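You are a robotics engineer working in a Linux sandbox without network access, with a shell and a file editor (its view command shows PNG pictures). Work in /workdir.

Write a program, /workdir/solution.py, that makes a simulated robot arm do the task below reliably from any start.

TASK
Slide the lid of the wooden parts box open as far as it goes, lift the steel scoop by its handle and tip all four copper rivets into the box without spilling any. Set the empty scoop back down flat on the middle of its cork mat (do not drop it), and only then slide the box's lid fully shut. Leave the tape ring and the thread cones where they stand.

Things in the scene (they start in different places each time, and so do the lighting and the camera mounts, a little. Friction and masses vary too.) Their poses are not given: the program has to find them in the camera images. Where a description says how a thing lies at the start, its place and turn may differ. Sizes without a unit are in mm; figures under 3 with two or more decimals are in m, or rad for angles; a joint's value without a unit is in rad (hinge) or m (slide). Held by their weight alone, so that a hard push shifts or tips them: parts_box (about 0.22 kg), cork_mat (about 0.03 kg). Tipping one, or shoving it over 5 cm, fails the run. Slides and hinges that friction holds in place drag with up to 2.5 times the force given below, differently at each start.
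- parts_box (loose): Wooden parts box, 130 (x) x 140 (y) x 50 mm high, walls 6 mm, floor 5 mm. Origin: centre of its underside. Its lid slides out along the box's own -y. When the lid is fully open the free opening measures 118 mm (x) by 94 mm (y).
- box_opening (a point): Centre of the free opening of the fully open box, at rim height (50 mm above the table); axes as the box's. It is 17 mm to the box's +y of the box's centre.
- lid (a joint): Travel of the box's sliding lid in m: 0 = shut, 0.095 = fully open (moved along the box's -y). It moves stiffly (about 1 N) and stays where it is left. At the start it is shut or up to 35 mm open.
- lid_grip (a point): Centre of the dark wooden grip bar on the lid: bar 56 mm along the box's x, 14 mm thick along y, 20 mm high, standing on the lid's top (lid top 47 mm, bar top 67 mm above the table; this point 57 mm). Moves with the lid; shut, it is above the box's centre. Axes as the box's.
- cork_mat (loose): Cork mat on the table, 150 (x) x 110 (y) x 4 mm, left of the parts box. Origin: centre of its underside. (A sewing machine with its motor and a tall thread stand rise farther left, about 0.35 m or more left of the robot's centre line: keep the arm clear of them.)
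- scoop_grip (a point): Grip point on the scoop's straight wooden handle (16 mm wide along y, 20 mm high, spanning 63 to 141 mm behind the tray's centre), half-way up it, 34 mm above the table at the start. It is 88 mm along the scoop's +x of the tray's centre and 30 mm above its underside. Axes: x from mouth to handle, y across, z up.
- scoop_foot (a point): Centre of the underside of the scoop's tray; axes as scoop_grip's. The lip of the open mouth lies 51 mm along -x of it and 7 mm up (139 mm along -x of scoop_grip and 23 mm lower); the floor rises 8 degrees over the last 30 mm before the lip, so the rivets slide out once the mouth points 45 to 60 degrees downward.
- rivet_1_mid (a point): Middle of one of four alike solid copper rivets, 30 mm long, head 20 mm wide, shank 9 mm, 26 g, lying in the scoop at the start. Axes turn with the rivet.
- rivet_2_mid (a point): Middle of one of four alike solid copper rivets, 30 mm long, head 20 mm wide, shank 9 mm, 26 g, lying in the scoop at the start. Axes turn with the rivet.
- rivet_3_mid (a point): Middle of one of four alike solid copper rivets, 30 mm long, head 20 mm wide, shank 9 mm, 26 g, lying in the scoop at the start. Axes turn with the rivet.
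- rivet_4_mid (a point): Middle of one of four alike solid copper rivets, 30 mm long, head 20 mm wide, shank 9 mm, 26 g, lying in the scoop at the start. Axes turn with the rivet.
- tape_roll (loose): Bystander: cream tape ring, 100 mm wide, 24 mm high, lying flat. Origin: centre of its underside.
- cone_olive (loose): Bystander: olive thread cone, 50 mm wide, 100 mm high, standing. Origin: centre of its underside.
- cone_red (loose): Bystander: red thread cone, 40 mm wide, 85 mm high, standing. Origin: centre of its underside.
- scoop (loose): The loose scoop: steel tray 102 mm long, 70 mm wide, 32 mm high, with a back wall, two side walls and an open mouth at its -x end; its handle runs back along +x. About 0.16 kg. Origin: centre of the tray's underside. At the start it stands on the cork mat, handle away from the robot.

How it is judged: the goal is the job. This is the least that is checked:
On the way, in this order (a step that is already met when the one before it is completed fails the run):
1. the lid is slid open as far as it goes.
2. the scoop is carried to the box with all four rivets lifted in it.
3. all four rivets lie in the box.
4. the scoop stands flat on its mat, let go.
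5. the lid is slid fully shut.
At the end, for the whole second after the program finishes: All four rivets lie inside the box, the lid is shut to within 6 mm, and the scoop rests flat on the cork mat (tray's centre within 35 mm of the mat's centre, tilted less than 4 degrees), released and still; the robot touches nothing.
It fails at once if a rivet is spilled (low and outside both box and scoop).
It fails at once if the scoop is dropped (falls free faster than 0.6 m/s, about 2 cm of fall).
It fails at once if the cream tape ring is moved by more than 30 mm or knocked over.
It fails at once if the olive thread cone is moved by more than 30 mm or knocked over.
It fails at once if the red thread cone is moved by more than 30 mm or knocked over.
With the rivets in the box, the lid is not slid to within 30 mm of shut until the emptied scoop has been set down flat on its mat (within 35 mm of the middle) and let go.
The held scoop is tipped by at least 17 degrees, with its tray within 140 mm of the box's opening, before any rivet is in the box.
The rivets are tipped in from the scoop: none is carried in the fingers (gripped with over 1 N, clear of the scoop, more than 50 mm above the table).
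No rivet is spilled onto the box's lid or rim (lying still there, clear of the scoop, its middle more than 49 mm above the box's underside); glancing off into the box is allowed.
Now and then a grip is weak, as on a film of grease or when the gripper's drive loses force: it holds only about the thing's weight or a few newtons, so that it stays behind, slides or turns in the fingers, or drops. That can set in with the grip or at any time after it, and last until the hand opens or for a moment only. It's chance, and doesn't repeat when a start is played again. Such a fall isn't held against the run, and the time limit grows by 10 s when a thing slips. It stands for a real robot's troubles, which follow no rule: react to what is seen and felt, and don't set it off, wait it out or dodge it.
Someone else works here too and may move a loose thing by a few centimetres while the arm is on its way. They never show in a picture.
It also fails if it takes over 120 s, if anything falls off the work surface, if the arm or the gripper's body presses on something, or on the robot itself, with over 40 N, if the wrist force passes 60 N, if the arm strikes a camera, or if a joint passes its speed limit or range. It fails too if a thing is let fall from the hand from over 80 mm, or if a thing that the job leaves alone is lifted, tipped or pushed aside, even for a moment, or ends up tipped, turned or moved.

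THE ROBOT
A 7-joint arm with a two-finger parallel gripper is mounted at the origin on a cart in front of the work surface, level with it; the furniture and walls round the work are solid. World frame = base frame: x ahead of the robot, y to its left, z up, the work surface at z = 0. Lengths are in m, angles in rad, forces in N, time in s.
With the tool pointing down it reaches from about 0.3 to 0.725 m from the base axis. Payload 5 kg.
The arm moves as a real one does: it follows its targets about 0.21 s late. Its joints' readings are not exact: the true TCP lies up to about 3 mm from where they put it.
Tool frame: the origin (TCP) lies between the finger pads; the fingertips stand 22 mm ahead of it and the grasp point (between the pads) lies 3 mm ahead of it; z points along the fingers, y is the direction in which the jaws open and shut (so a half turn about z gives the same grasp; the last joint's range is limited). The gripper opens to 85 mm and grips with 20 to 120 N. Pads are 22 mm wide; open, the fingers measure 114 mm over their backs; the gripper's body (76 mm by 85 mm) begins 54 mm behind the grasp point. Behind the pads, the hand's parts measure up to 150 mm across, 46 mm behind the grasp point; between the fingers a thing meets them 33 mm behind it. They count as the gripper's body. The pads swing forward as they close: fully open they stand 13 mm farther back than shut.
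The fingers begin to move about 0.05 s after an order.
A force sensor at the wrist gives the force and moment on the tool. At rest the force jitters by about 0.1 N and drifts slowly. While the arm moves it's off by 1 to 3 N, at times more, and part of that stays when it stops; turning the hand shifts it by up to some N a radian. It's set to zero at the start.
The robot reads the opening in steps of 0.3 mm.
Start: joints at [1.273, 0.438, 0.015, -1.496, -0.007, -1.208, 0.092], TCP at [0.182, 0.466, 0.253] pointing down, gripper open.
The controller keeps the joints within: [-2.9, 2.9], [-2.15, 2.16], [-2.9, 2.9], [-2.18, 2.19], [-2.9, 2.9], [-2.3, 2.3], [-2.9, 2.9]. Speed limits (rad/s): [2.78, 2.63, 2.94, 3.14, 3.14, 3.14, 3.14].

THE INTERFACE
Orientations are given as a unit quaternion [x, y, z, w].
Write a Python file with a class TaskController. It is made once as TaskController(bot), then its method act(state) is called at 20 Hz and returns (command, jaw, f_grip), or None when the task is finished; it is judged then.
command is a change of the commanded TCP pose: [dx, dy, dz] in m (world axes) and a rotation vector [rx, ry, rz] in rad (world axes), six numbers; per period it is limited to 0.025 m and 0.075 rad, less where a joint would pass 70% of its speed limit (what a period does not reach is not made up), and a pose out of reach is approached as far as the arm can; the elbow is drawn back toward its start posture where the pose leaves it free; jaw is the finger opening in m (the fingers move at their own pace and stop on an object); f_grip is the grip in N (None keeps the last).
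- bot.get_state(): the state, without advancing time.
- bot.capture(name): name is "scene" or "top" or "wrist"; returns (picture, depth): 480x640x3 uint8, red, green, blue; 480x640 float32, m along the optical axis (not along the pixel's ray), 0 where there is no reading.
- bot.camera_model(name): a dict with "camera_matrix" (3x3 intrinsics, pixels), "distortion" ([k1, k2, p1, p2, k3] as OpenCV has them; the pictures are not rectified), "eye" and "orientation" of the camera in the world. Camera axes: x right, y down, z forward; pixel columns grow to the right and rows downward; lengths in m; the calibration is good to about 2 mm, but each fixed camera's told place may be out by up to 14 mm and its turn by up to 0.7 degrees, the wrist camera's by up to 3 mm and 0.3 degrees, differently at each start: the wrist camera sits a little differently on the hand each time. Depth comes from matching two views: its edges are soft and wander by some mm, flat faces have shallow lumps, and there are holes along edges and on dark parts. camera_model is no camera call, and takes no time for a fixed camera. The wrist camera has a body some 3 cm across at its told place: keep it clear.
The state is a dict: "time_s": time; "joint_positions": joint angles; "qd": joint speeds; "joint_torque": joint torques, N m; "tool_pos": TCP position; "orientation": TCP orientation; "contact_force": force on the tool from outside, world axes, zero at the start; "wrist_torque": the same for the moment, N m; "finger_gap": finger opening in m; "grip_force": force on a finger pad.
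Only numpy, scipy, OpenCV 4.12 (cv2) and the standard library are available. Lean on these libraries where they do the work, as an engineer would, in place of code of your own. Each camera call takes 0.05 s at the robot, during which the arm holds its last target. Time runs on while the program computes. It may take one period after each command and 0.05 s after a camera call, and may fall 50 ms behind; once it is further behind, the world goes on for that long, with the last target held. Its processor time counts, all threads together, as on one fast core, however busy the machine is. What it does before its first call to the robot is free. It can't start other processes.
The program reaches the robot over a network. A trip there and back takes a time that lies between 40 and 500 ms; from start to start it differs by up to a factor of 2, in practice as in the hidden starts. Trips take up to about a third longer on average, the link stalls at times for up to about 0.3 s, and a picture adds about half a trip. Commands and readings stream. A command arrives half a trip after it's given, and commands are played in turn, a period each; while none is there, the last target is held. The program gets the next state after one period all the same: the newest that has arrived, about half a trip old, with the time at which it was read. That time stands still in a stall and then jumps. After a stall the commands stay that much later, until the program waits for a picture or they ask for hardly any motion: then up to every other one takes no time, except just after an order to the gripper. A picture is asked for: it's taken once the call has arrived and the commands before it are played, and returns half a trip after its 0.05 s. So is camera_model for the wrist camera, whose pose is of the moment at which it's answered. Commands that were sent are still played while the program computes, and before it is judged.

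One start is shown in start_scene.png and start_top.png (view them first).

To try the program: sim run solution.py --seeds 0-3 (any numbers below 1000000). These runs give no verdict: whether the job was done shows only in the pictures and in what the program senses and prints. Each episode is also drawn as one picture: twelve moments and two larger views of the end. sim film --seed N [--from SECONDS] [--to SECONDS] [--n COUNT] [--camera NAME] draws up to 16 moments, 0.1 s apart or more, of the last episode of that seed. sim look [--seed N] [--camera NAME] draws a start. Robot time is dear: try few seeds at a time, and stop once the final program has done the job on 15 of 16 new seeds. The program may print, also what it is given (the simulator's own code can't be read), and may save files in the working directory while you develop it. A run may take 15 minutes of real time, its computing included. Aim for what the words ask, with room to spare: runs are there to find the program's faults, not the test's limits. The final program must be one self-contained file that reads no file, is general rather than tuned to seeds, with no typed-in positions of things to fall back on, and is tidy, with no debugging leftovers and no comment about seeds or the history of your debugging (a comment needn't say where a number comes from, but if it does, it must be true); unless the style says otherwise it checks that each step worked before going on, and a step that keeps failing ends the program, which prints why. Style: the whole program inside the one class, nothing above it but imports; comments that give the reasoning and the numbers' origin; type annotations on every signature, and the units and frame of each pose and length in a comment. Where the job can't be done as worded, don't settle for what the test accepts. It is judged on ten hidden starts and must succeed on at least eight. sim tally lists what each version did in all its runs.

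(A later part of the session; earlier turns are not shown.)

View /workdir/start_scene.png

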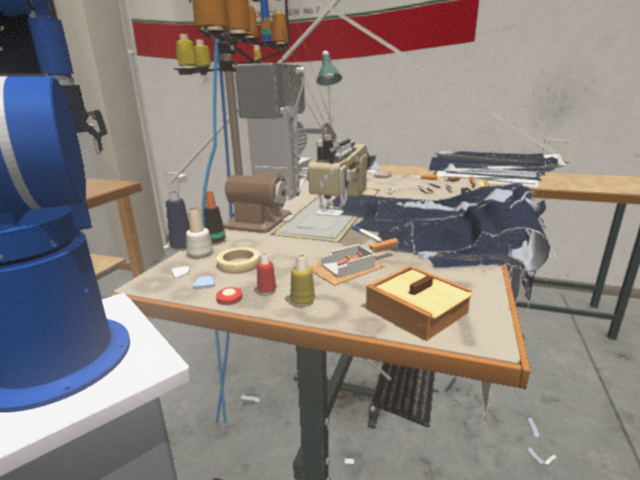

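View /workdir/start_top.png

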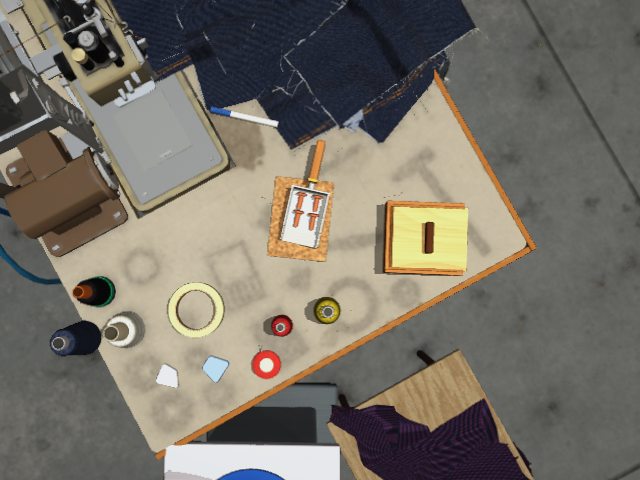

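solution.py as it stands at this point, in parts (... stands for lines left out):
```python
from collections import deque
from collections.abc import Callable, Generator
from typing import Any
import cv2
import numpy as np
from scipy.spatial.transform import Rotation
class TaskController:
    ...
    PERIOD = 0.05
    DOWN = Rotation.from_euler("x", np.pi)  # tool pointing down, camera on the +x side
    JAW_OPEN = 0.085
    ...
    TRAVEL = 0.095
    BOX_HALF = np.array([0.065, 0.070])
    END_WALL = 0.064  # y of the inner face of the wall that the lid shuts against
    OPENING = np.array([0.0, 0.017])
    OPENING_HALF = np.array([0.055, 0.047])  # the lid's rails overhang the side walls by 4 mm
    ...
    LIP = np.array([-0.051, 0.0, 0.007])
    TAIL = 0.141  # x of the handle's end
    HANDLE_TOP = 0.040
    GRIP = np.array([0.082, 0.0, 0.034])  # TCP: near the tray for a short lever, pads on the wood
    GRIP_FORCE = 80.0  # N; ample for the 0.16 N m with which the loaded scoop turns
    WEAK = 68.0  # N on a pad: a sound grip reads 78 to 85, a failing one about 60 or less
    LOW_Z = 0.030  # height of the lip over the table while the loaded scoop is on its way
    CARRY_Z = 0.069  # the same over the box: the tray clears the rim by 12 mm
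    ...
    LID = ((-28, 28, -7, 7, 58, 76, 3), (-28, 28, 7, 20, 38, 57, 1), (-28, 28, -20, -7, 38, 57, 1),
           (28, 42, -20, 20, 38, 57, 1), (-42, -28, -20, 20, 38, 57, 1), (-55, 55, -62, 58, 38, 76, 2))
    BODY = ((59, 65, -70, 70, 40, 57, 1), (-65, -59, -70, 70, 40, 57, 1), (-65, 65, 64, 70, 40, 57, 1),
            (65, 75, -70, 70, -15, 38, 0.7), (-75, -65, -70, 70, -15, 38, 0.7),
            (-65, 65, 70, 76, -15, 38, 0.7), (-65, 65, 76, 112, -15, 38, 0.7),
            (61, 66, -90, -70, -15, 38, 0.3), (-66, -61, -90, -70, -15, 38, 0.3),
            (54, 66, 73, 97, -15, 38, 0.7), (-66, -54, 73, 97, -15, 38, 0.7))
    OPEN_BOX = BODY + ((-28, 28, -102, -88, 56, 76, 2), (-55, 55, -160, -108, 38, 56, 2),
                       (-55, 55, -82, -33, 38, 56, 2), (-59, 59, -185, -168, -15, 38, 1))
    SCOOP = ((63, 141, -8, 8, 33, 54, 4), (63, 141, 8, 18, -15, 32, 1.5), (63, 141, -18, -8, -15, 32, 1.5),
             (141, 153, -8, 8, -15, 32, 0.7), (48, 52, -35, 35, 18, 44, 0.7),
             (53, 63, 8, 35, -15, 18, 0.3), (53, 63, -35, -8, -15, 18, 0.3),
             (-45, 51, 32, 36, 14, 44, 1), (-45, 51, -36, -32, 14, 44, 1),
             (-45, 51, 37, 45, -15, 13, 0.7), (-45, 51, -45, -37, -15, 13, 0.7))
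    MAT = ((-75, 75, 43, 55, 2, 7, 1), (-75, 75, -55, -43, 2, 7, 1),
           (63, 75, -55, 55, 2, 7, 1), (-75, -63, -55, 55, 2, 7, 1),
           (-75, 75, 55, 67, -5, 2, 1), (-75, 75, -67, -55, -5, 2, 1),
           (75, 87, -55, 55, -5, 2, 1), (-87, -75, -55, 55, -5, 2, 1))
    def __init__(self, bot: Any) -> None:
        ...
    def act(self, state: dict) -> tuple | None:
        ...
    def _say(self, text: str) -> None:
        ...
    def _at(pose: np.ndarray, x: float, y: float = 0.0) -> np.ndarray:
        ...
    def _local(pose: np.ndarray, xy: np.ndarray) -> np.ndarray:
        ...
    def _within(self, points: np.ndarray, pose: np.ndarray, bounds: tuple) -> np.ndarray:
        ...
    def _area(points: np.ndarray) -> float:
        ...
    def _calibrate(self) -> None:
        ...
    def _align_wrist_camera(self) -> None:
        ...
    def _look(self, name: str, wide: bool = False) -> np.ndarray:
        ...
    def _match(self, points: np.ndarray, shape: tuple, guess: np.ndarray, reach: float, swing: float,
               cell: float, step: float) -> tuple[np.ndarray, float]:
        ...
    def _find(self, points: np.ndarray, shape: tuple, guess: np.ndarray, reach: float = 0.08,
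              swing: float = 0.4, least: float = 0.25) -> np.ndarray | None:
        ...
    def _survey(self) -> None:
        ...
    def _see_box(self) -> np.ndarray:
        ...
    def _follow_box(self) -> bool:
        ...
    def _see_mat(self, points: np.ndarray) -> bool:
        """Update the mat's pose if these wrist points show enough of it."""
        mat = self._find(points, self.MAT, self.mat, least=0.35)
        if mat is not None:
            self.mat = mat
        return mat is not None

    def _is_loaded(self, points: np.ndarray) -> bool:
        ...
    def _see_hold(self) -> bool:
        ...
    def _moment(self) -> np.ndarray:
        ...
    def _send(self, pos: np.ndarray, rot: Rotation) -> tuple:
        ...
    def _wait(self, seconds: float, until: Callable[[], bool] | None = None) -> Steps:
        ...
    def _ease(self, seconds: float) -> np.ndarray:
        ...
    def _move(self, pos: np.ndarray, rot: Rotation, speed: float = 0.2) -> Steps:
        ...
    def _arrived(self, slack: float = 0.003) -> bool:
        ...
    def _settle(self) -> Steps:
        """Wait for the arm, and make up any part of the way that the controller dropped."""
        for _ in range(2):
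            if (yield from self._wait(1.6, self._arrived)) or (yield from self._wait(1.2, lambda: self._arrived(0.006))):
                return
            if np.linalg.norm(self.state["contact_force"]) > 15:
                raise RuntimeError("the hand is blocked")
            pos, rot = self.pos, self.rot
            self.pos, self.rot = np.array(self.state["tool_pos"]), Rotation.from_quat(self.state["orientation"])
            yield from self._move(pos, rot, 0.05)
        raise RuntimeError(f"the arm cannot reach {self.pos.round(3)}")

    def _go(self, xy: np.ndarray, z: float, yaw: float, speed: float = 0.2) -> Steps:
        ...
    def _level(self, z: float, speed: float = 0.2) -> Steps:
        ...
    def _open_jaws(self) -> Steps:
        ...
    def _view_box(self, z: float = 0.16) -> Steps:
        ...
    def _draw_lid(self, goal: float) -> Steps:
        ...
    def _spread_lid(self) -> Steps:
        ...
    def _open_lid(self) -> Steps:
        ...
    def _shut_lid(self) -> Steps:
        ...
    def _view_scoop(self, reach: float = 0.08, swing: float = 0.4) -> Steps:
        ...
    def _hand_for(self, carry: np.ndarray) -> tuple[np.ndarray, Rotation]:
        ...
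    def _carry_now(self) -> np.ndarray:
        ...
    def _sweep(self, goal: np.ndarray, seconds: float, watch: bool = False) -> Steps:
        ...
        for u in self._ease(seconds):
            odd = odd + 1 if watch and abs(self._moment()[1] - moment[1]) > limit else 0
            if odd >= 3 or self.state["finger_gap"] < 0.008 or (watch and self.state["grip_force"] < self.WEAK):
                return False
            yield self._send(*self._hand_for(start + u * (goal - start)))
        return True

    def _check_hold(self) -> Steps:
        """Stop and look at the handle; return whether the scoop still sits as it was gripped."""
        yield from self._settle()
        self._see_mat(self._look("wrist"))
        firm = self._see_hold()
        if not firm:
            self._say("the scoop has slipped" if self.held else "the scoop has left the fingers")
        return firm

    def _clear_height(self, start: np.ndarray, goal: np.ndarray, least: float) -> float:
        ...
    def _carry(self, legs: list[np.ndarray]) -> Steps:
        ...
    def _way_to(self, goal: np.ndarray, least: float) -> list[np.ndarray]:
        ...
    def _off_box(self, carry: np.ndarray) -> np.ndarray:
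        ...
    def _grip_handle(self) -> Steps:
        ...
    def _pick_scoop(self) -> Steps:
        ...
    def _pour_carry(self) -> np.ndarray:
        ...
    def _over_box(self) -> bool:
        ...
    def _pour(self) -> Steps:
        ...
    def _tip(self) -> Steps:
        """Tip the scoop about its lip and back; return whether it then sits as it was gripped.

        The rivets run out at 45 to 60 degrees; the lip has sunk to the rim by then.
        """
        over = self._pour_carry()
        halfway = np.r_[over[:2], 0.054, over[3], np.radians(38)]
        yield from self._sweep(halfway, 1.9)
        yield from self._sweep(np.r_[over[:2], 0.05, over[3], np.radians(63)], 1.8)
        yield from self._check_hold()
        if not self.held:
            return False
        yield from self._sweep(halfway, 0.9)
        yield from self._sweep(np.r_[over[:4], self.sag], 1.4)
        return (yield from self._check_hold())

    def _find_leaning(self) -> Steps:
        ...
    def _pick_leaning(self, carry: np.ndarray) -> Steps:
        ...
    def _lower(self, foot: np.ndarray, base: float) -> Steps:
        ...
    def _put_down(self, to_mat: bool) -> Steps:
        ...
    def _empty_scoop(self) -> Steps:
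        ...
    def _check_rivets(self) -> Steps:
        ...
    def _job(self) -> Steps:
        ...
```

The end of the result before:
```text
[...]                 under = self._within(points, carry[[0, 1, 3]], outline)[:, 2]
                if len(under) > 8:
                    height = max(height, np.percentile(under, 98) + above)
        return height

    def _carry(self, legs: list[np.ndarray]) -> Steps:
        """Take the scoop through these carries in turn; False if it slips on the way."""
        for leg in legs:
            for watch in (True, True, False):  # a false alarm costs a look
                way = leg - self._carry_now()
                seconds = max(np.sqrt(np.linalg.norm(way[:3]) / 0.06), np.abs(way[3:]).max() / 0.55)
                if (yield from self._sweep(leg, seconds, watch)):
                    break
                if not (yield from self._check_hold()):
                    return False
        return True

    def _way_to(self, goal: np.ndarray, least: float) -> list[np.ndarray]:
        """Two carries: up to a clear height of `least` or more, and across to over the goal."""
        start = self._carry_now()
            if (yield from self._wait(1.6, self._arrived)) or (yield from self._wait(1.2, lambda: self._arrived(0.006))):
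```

```bash
cd /workdir; cat > e8.py <<'E'
exec(open('ed.py').read())
rep('''    def _check_hold(self) -> Steps:
        """Stop and look at the handle; return whether the scoop still sits as it was gripped."""
        yield from self._settle()
        self._see_mat(self._look("wrist"))
''','''    def _check_hold(self, with_mat: bool = False) -> Steps:
        """Stop and look at the handle; return whether the scoop still sits as it was gripped."""
        yield from self._settle()
        points = self._look("wrist")
        if with_mat:
            self._see_mat(points)
''')
rep('''self.sag], 1.4)
        return (yield from self._check_hold())''','''self.sag], 1.4)
        return (yield from self._check_hold(with_mat=True))  # the camera now looks back at the mat''')
rep("least=0.35","least=0.4")
rep('''            if (yield from self._wait(1.6, self._arrived)) or (yield from self._wait(1.2, lambda: self._arrived(0.006))):
                return
''','''            if (yield from self._wait(1.6, self._arrived)):
                return
            if (yield from self._wait(1.2, lambda: self._arrived(0.006))):
                return
''')
save()
E
python3 e8.py; sim run solution.py --seeds 100-107 | tee f1.txt | grep -v "printed\|drawn"
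```

```text
seed 100: ran (68.28 s, 1.1 s of it while the program computed)
  peaks (forces smoothed over 0.04 s; joint_speed as a share of its limit): {'wrist_N': 21.32, 'joint_speed': 0.27}
     21.0 s  lid open, 95 mm
     53.3 s  scoop empty, 1 mm from the middle of its mat
     57.5 s  rivets in the box, 1160 mm^2 of them in view
     66.8 s  lid shut, 0 mm
seed 101: ran (68.4 s, 1.12 s of it while the program computed)
  peaks (forces smoothed over 0.04 s; joint_speed as a share of its limit): {'wrist_N': 23.64, 'joint_speed': 0.28}
     21.4 s  lid open, 95 mm
     53.6 s  scoop empty, 0 mm from the middle of its mat
     57.6 s  rivets in the box, 1056 mm^2 of them in view
     66.9 s  lid shut, 1 mm
seed 102: ran (82.63 s, 1.27 s of it while the program computed)
  peaks (forces smoothed over 0.04 s; joint_speed as a share of its limit): {'wrist_N': 23.08, 'joint_speed': 0.3}; upsets: ['parts_box was moved 26 mm at 4.5 s']
     21.0 s  lid open, 95 mm
     30.2 s  the scoop has slipped
     67.3 s  scoop empty, 1 mm from the middle of its mat
     71.7 s  rivets in the box, 1252 mm^2 of them in view
     81.1 s  lid shut, 0 mm
seed 103: ran (71.23 s, 1.09 s of it while the program computed)
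  peaks (forces smoothed over 0.04 s; joint_speed as a share of its limit): {'wrist_N': 21.27, 'joint_speed': 0.27}; upsets: ['parts_box was moved 18 mm at 4.6 s']
     22.1 s  lid open, 95 mm
     55.5 s  scoop empty, 1 mm from the middle of its mat
     59.7 s  rivets in the box, 1200 mm^2 of them in view
     69.7 s  lid shut, 1 mm
seed 104: ran (68.73 s, 1.15 s of it while the program computed)
  peaks (forces smoothed over 0.04 s; joint_speed as a share of its limit): {'wrist_N': 22.14, 'joint_speed': 0.27}
     20.7 s  lid open, 95 mm
     53.7 s  scoop empty, 0 mm from the middle of its mat
     58.0 s  rivets in the box, 1364 mm^2 of them in view
     67.2 s  lid shut, -0 mm
seed 105: ran (67.02 s, 1.13 s of it while the program computed)
  peaks (forces smoothed over 0.04 s; joint_speed as a share of its limit): {'wrist_N': 24.1, 'joint_speed': 0.27}; upsets: ['parts_box was moved 29 mm at 4.5 s']
     21.0 s  lid open, 95 mm
     52.9 s  scoop empty, 1 mm from the middle of its mat
     56.4 s  rivets in the box, 1056 mm^2 of them in view
     65.5 s  lid shut, 1 mm
seed 106: ran (66.79 s, 1.15 s of it while the program computed)
  peaks (forces smoothed over 0.04 s; joint_speed as a share of its limit): {'wrist_N': 20.77, 'joint_speed': 0.27}
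     20.9 s  lid open, 95 mm
     52.5 s  scoop empty, 1 mm from the middle of its mat
     56.3 s  rivets in the box, 1216 mm^2 of them in view
     65.3 s  lid shut, 0 mm
seed 107: ran (67.22 s, 1.13 s of it while the program computed)
  peaks (forces smoothed over 0.04 s; joint_speed as a share of its limit): {'wrist_N': 21.49, 'joint_speed': 0.28}
     20.9 s  lid open, 94 mm
     52.5 s  scoop empty, 1 mm from the middle of its mat
     56.4 s  rivets in the box, 1164 mm^2 of them in view
     65.7 s  lid shut, 0 mm
8 run
```

```bash
cd /workdir; sim run solution.py --seeds 108-115 | tee f2.txt | grep -v "printed\|drawn"; sim film --seed 100 --from 54.6 --to 55.6 --n 2 --camera wrist; python3 -c "
import cv2,glob,os
f=max(glob.glob('pics/part*'),key=os.path.getmtime);print(f,cv2.imread(f).shape)"
```

```text
seed 108: ran (70.11 s, 1.02 s of it while the program computed)
  peaks (forces smoothed over 0.04 s; joint_speed as a share of its limit): {'wrist_N': 17.8, 'joint_speed': 0.26}; upsets: ['parts_box was moved 27 mm at 4.8 s']
     21.9 s  lid open, 96 mm
     54.5 s  scoop empty, 1 mm from the middle of its mat
     59.0 s  rivets in the box, 1308 mm^2 of them in view
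     68.6 s  lid shut, 1 mm
seed 109: ran (66.43 s, 1.07 s of it while the program computed)
  peaks (forces smoothed over 0.04 s; joint_speed as a share of its limit): {'wrist_N': 18.21, 'joint_speed': 0.27}
     20.8 s  lid open, 96 mm
     52.1 s  scoop empty, 1 mm from the middle of its mat
     56.0 s  rivets in the box, 1308 mm^2 of them in view
     65.0 s  lid shut, 1 mm
seed 110: ran (95.92 s, 1.58 s of it while the program computed)
  peaks (forces smoothed over 0.04 s; joint_speed as a share of its limit): {'wrist_N': 25.31, 'joint_speed': 0.28}
     21.1 s  lid open, 95 mm
     30.6 s  the scoop has slipped
     42.6 s  the scoop has slipped
     80.9 s  scoop empty, 1 mm from the middle of its mat
     85.0 s  rivets in the box, 1308 mm^2 of them in view
     94.4 s  lid shut, 0 mm
seed 111: ran (71.62 s, 1.08 s of it while the program computed)
  peaks (forces smoothed over 0.04 s; joint_speed as a share of its limit): {'wrist_N': 22.5, 'joint_speed': 0.3}
     22.7 s  lid open, 95 mm
     55.9 s  scoop empty, 1 mm from the middle of its mat
     60.4 s  rivets in the box, 1284 mm^2 of them in view
     70.1 s  lid shut, 1 mm
seed 112: ran (65.49 s, 1.08 s of it while the program computed)
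  peaks (forces smoothed over 0.04 s; joint_speed as a share of its limit): {'wrist_N': 24.33, 'joint_speed': 0.27}
     20.2 s  lid open, 95 mm
     51.7 s  scoop empty, 0 mm from the middle of its mat
     55.2 s  rivets in the box, 1332 mm^2 of them in view
     64.0 s  lid shut, 1 mm
seed 113: ran (69.8 s, 1.16 s of it while the program computed)
  peaks (forces smoothed over 0.04 s; joint_speed as a share of its limit): {'wrist_N': 22.82, 'joint_speed': 0.27}
     21.4 s  lid open, 95 mm
     54.8 s  scoop empty, 2 mm from the middle of its mat
     58.9 s  rivets in the box, 1300 mm^2 of them in view
     68.3 s  lid shut, 1 mm
seed 114: ran (77.36 s, 1.35 s of it while the program computed)
  peaks (forces smoothed over 0.04 s; joint_speed as a share of its limit): {'wrist_N': 23.07, 'joint_speed': 0.28}
     19.8 s  lid open, 95 mm
     27.9 s  the scoop has slipped
     63.2 s  scoop empty, 2 mm from the middle of its mat
     67.0 s  rivets in the box, 1184 mm^2 of them in view
     75.9 s  lid shut, 0 mm
seed 115: ran (68.48 s, 1.1 s of it while the program computed)
  peaks (forces smoothed over 0.04 s; joint_speed as a share of its limit): {'wrist_N': 19.89, 'joint_speed': 0.27}
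     21.4 s  lid open, 95 mm
     53.8 s  scoop empty, 1 mm from the middle of its mat
     57.7 s  rivets in the box, 980 mm^2 of them in view
     67.0 s  lid shut, 1 mm
8 run
picture: /workdir/pics/part_4_100.png
pics/part_4_100.png (450, 1200, 3)
```

```bash
cd /workdir; cat > fin.py <<'E'
import re,subprocess,cv2,numpy as np
txt=open('f1.txt').read()+open('f2.txt').read();A=[];B=[]
for m in re.finditer(r'seed (\d+): ran.*?([\d.]+) s  scoop empty.*?([\d.]+) s  rivets in',txt,re.S):
    s,t0,t1=m[1],float(m[2]),float(m[3]);t=t0+(t1-t0)*0.47
    o=subprocess.run(['sim','film','--seed',s,'--from',f'{t:.1f}','--to',f'{t1-.3:.1f}','--n','2','--camera','wrist'],capture_output=True,text=True).stdout
    im=cv2.imread(o.split('picture: ')[1].strip());im=np.hstack([im[60:280,350:600],im[60:280,760:990]])
    im=(255*(im/255)**.65).astype('u1').copy();cv2.putText(im,s,(5,25),0,.8,(255,255,255),2);A.append(im)
    f=cv2.imread(re.search(rf'seed {s} drawn, picture: (\S+)',txt)[1]);e=cv2.resize(f[675:],(640,240),interpolation=cv2.INTER_AREA);cv2.putText(e,s,(5,40),0,.8,(255,255,255),2);B.append(e)
cv2.imwrite('m.png',np.vstack([np.hstack(A[i:i+4]) for i in range(0,16,4)]))
B+=[B[0]*0]*2
cv2.imwrite('m2.png',np.vstack([np.hstack(B[i:i+3]) for i in range(0,18,3)]))
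E
python3 fin.py; sim tally | tail -4; sim tally solution.py | tail -3
```

View /workdir/m.png

View /workdir/m2.png

```text
version 19, dev_b.py: 1 runs, on seeds 51; peak wrist force 65 N, highest fall 41 mm, largest shift of a thing to be left alone 0 mm
version 20, dev_a.py: 1 runs, on seeds 50; peak wrist force 18 N, highest fall 41 mm, largest shift of a thing to be left alone 0 mm
version 21, dev_b.py: 1 runs, on seeds 53; peak wrist force 22 N, highest fall 32 mm, largest shift of a thing to be left alone 0 mm
version 22, solution.py as it stands: 16 runs, on seeds 100-115; peak wrist force 25 N, highest fall 37 mm, largest shift of a thing to be left alone 0 mm
version 20, dev_a.py: 1 runs, on seeds 50; peak wrist force 18 N, highest fall 41 mm, largest shift of a thing to be left alone 0 mm
version 21, dev_b.py: 1 runs, on seeds 53; peak wrist force 22 N, highest fall 32 mm, largest shift of a thing to be left alone 0 mm
version 22, solution.py as it stands: 16 runs, on seeds 100-115; peak wrist force 25 N, highest fall 37 mm, largest shift of a thing to be left alone 0 mm
```

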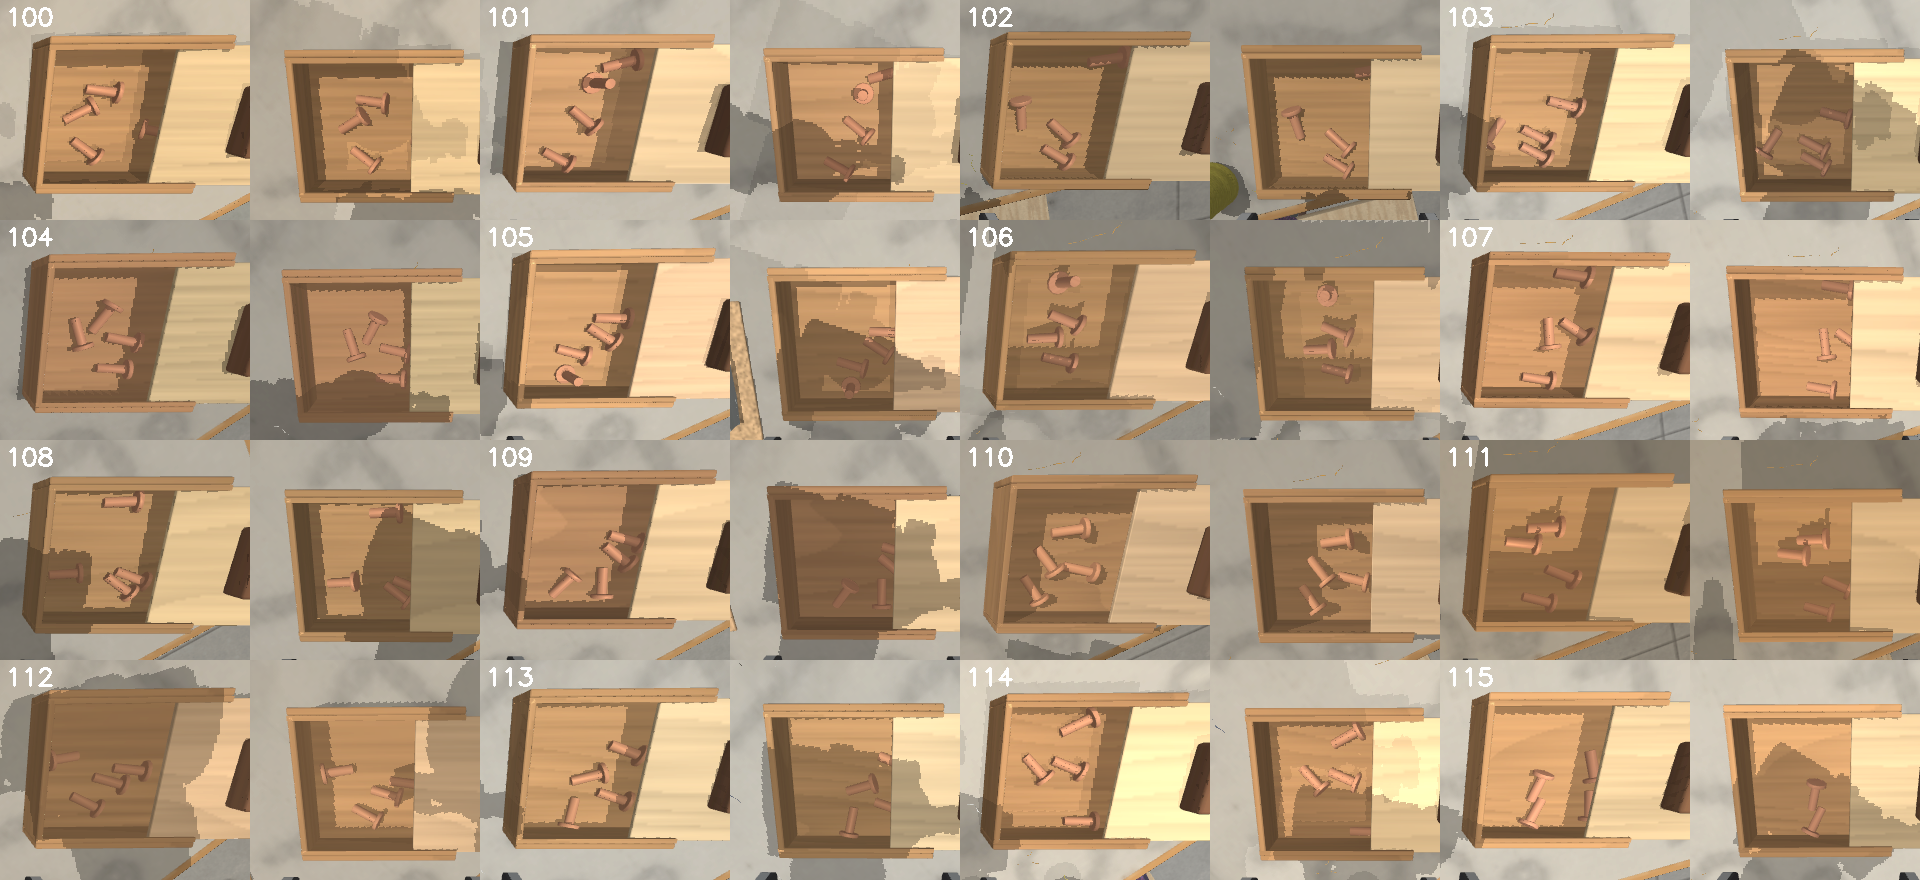

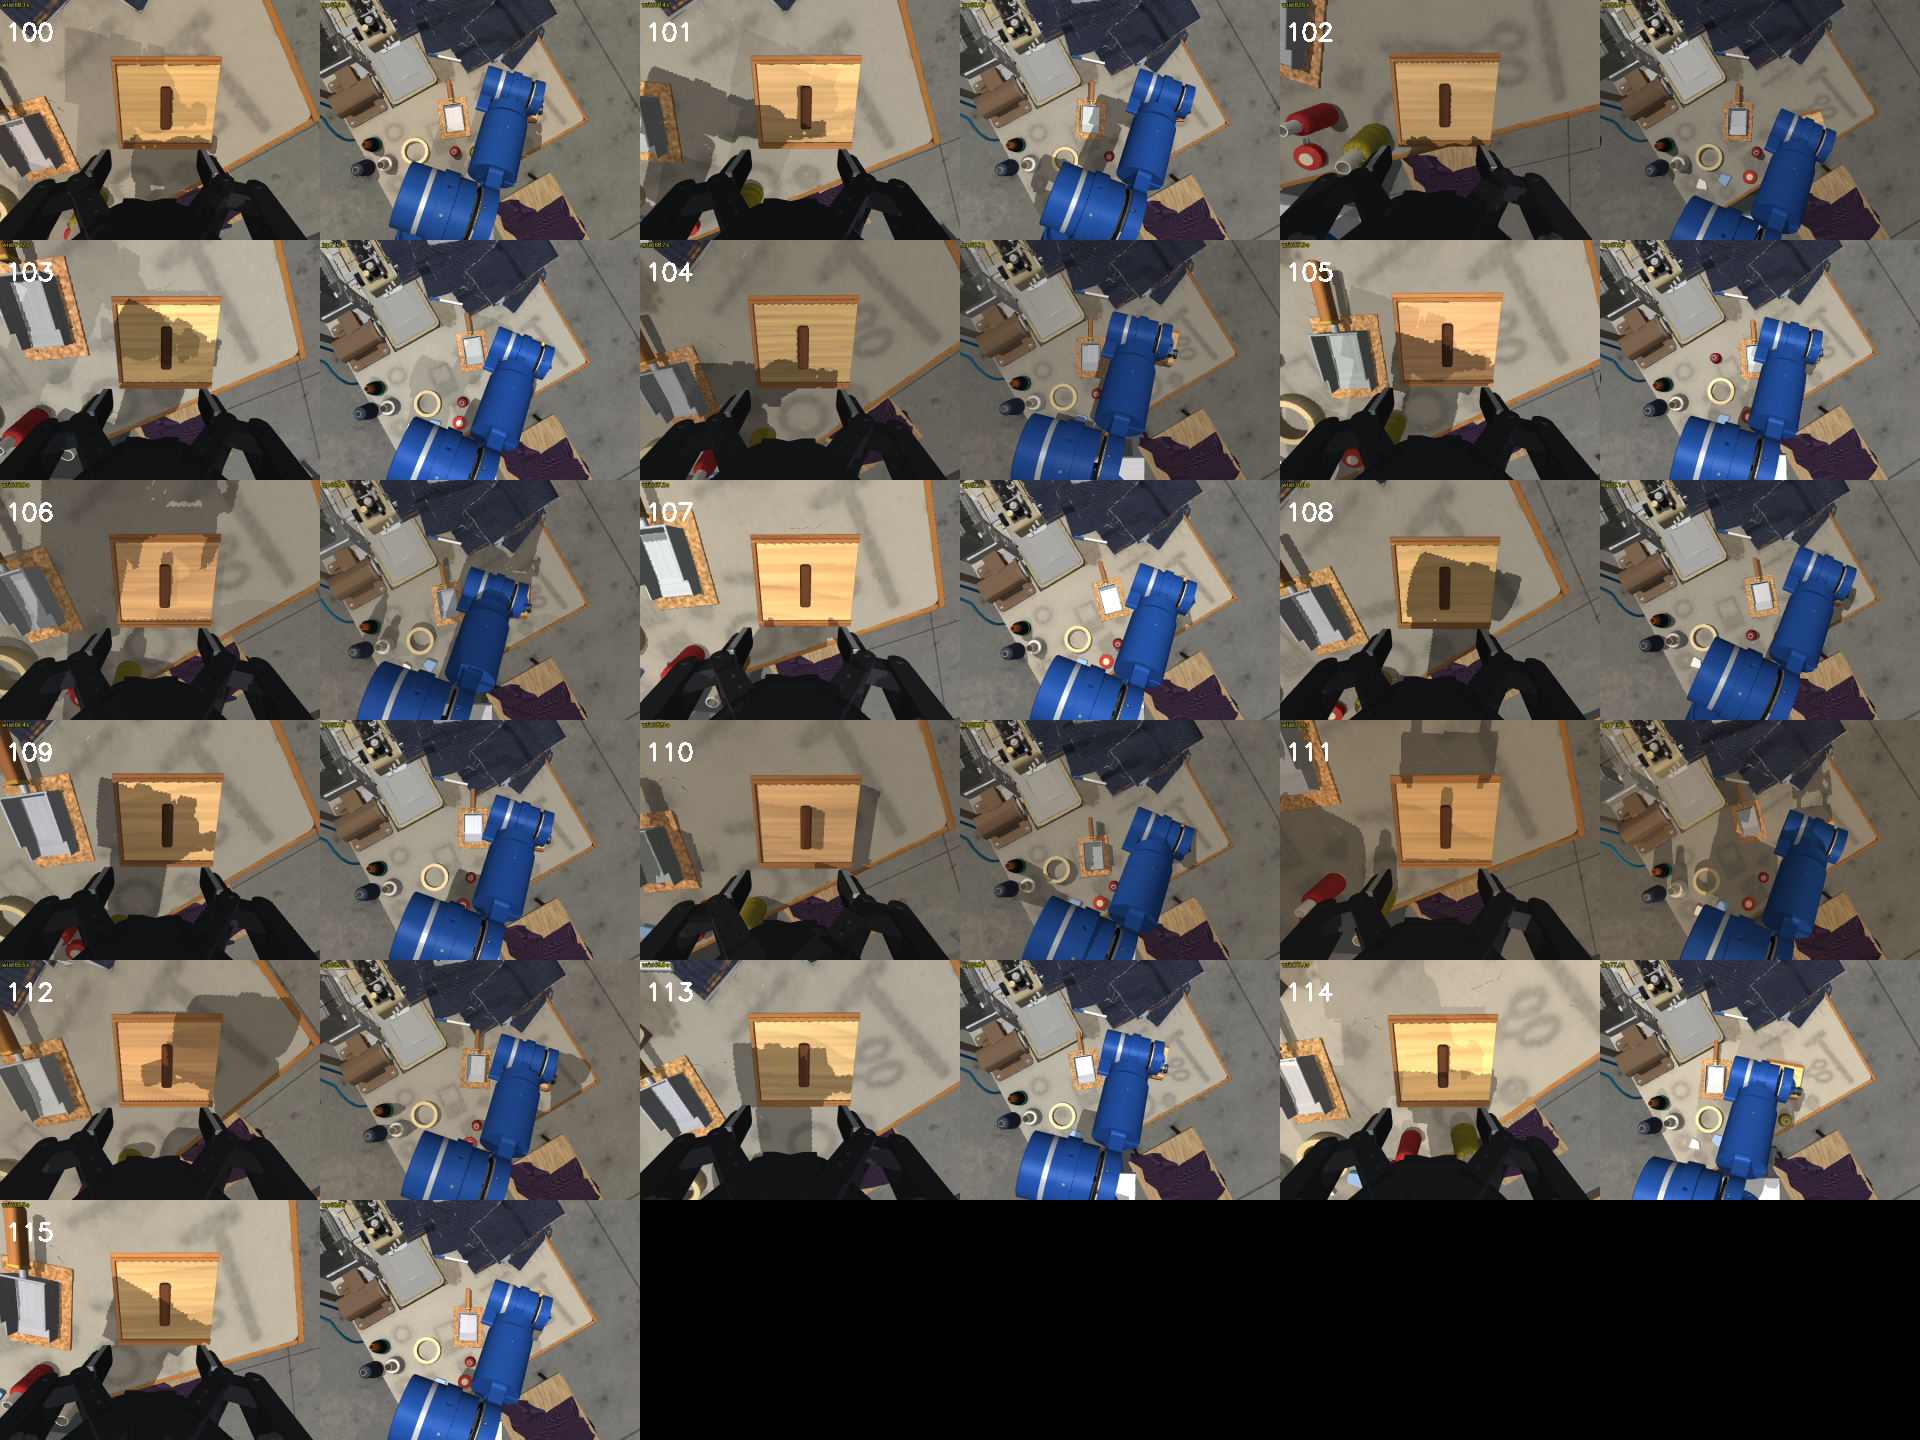

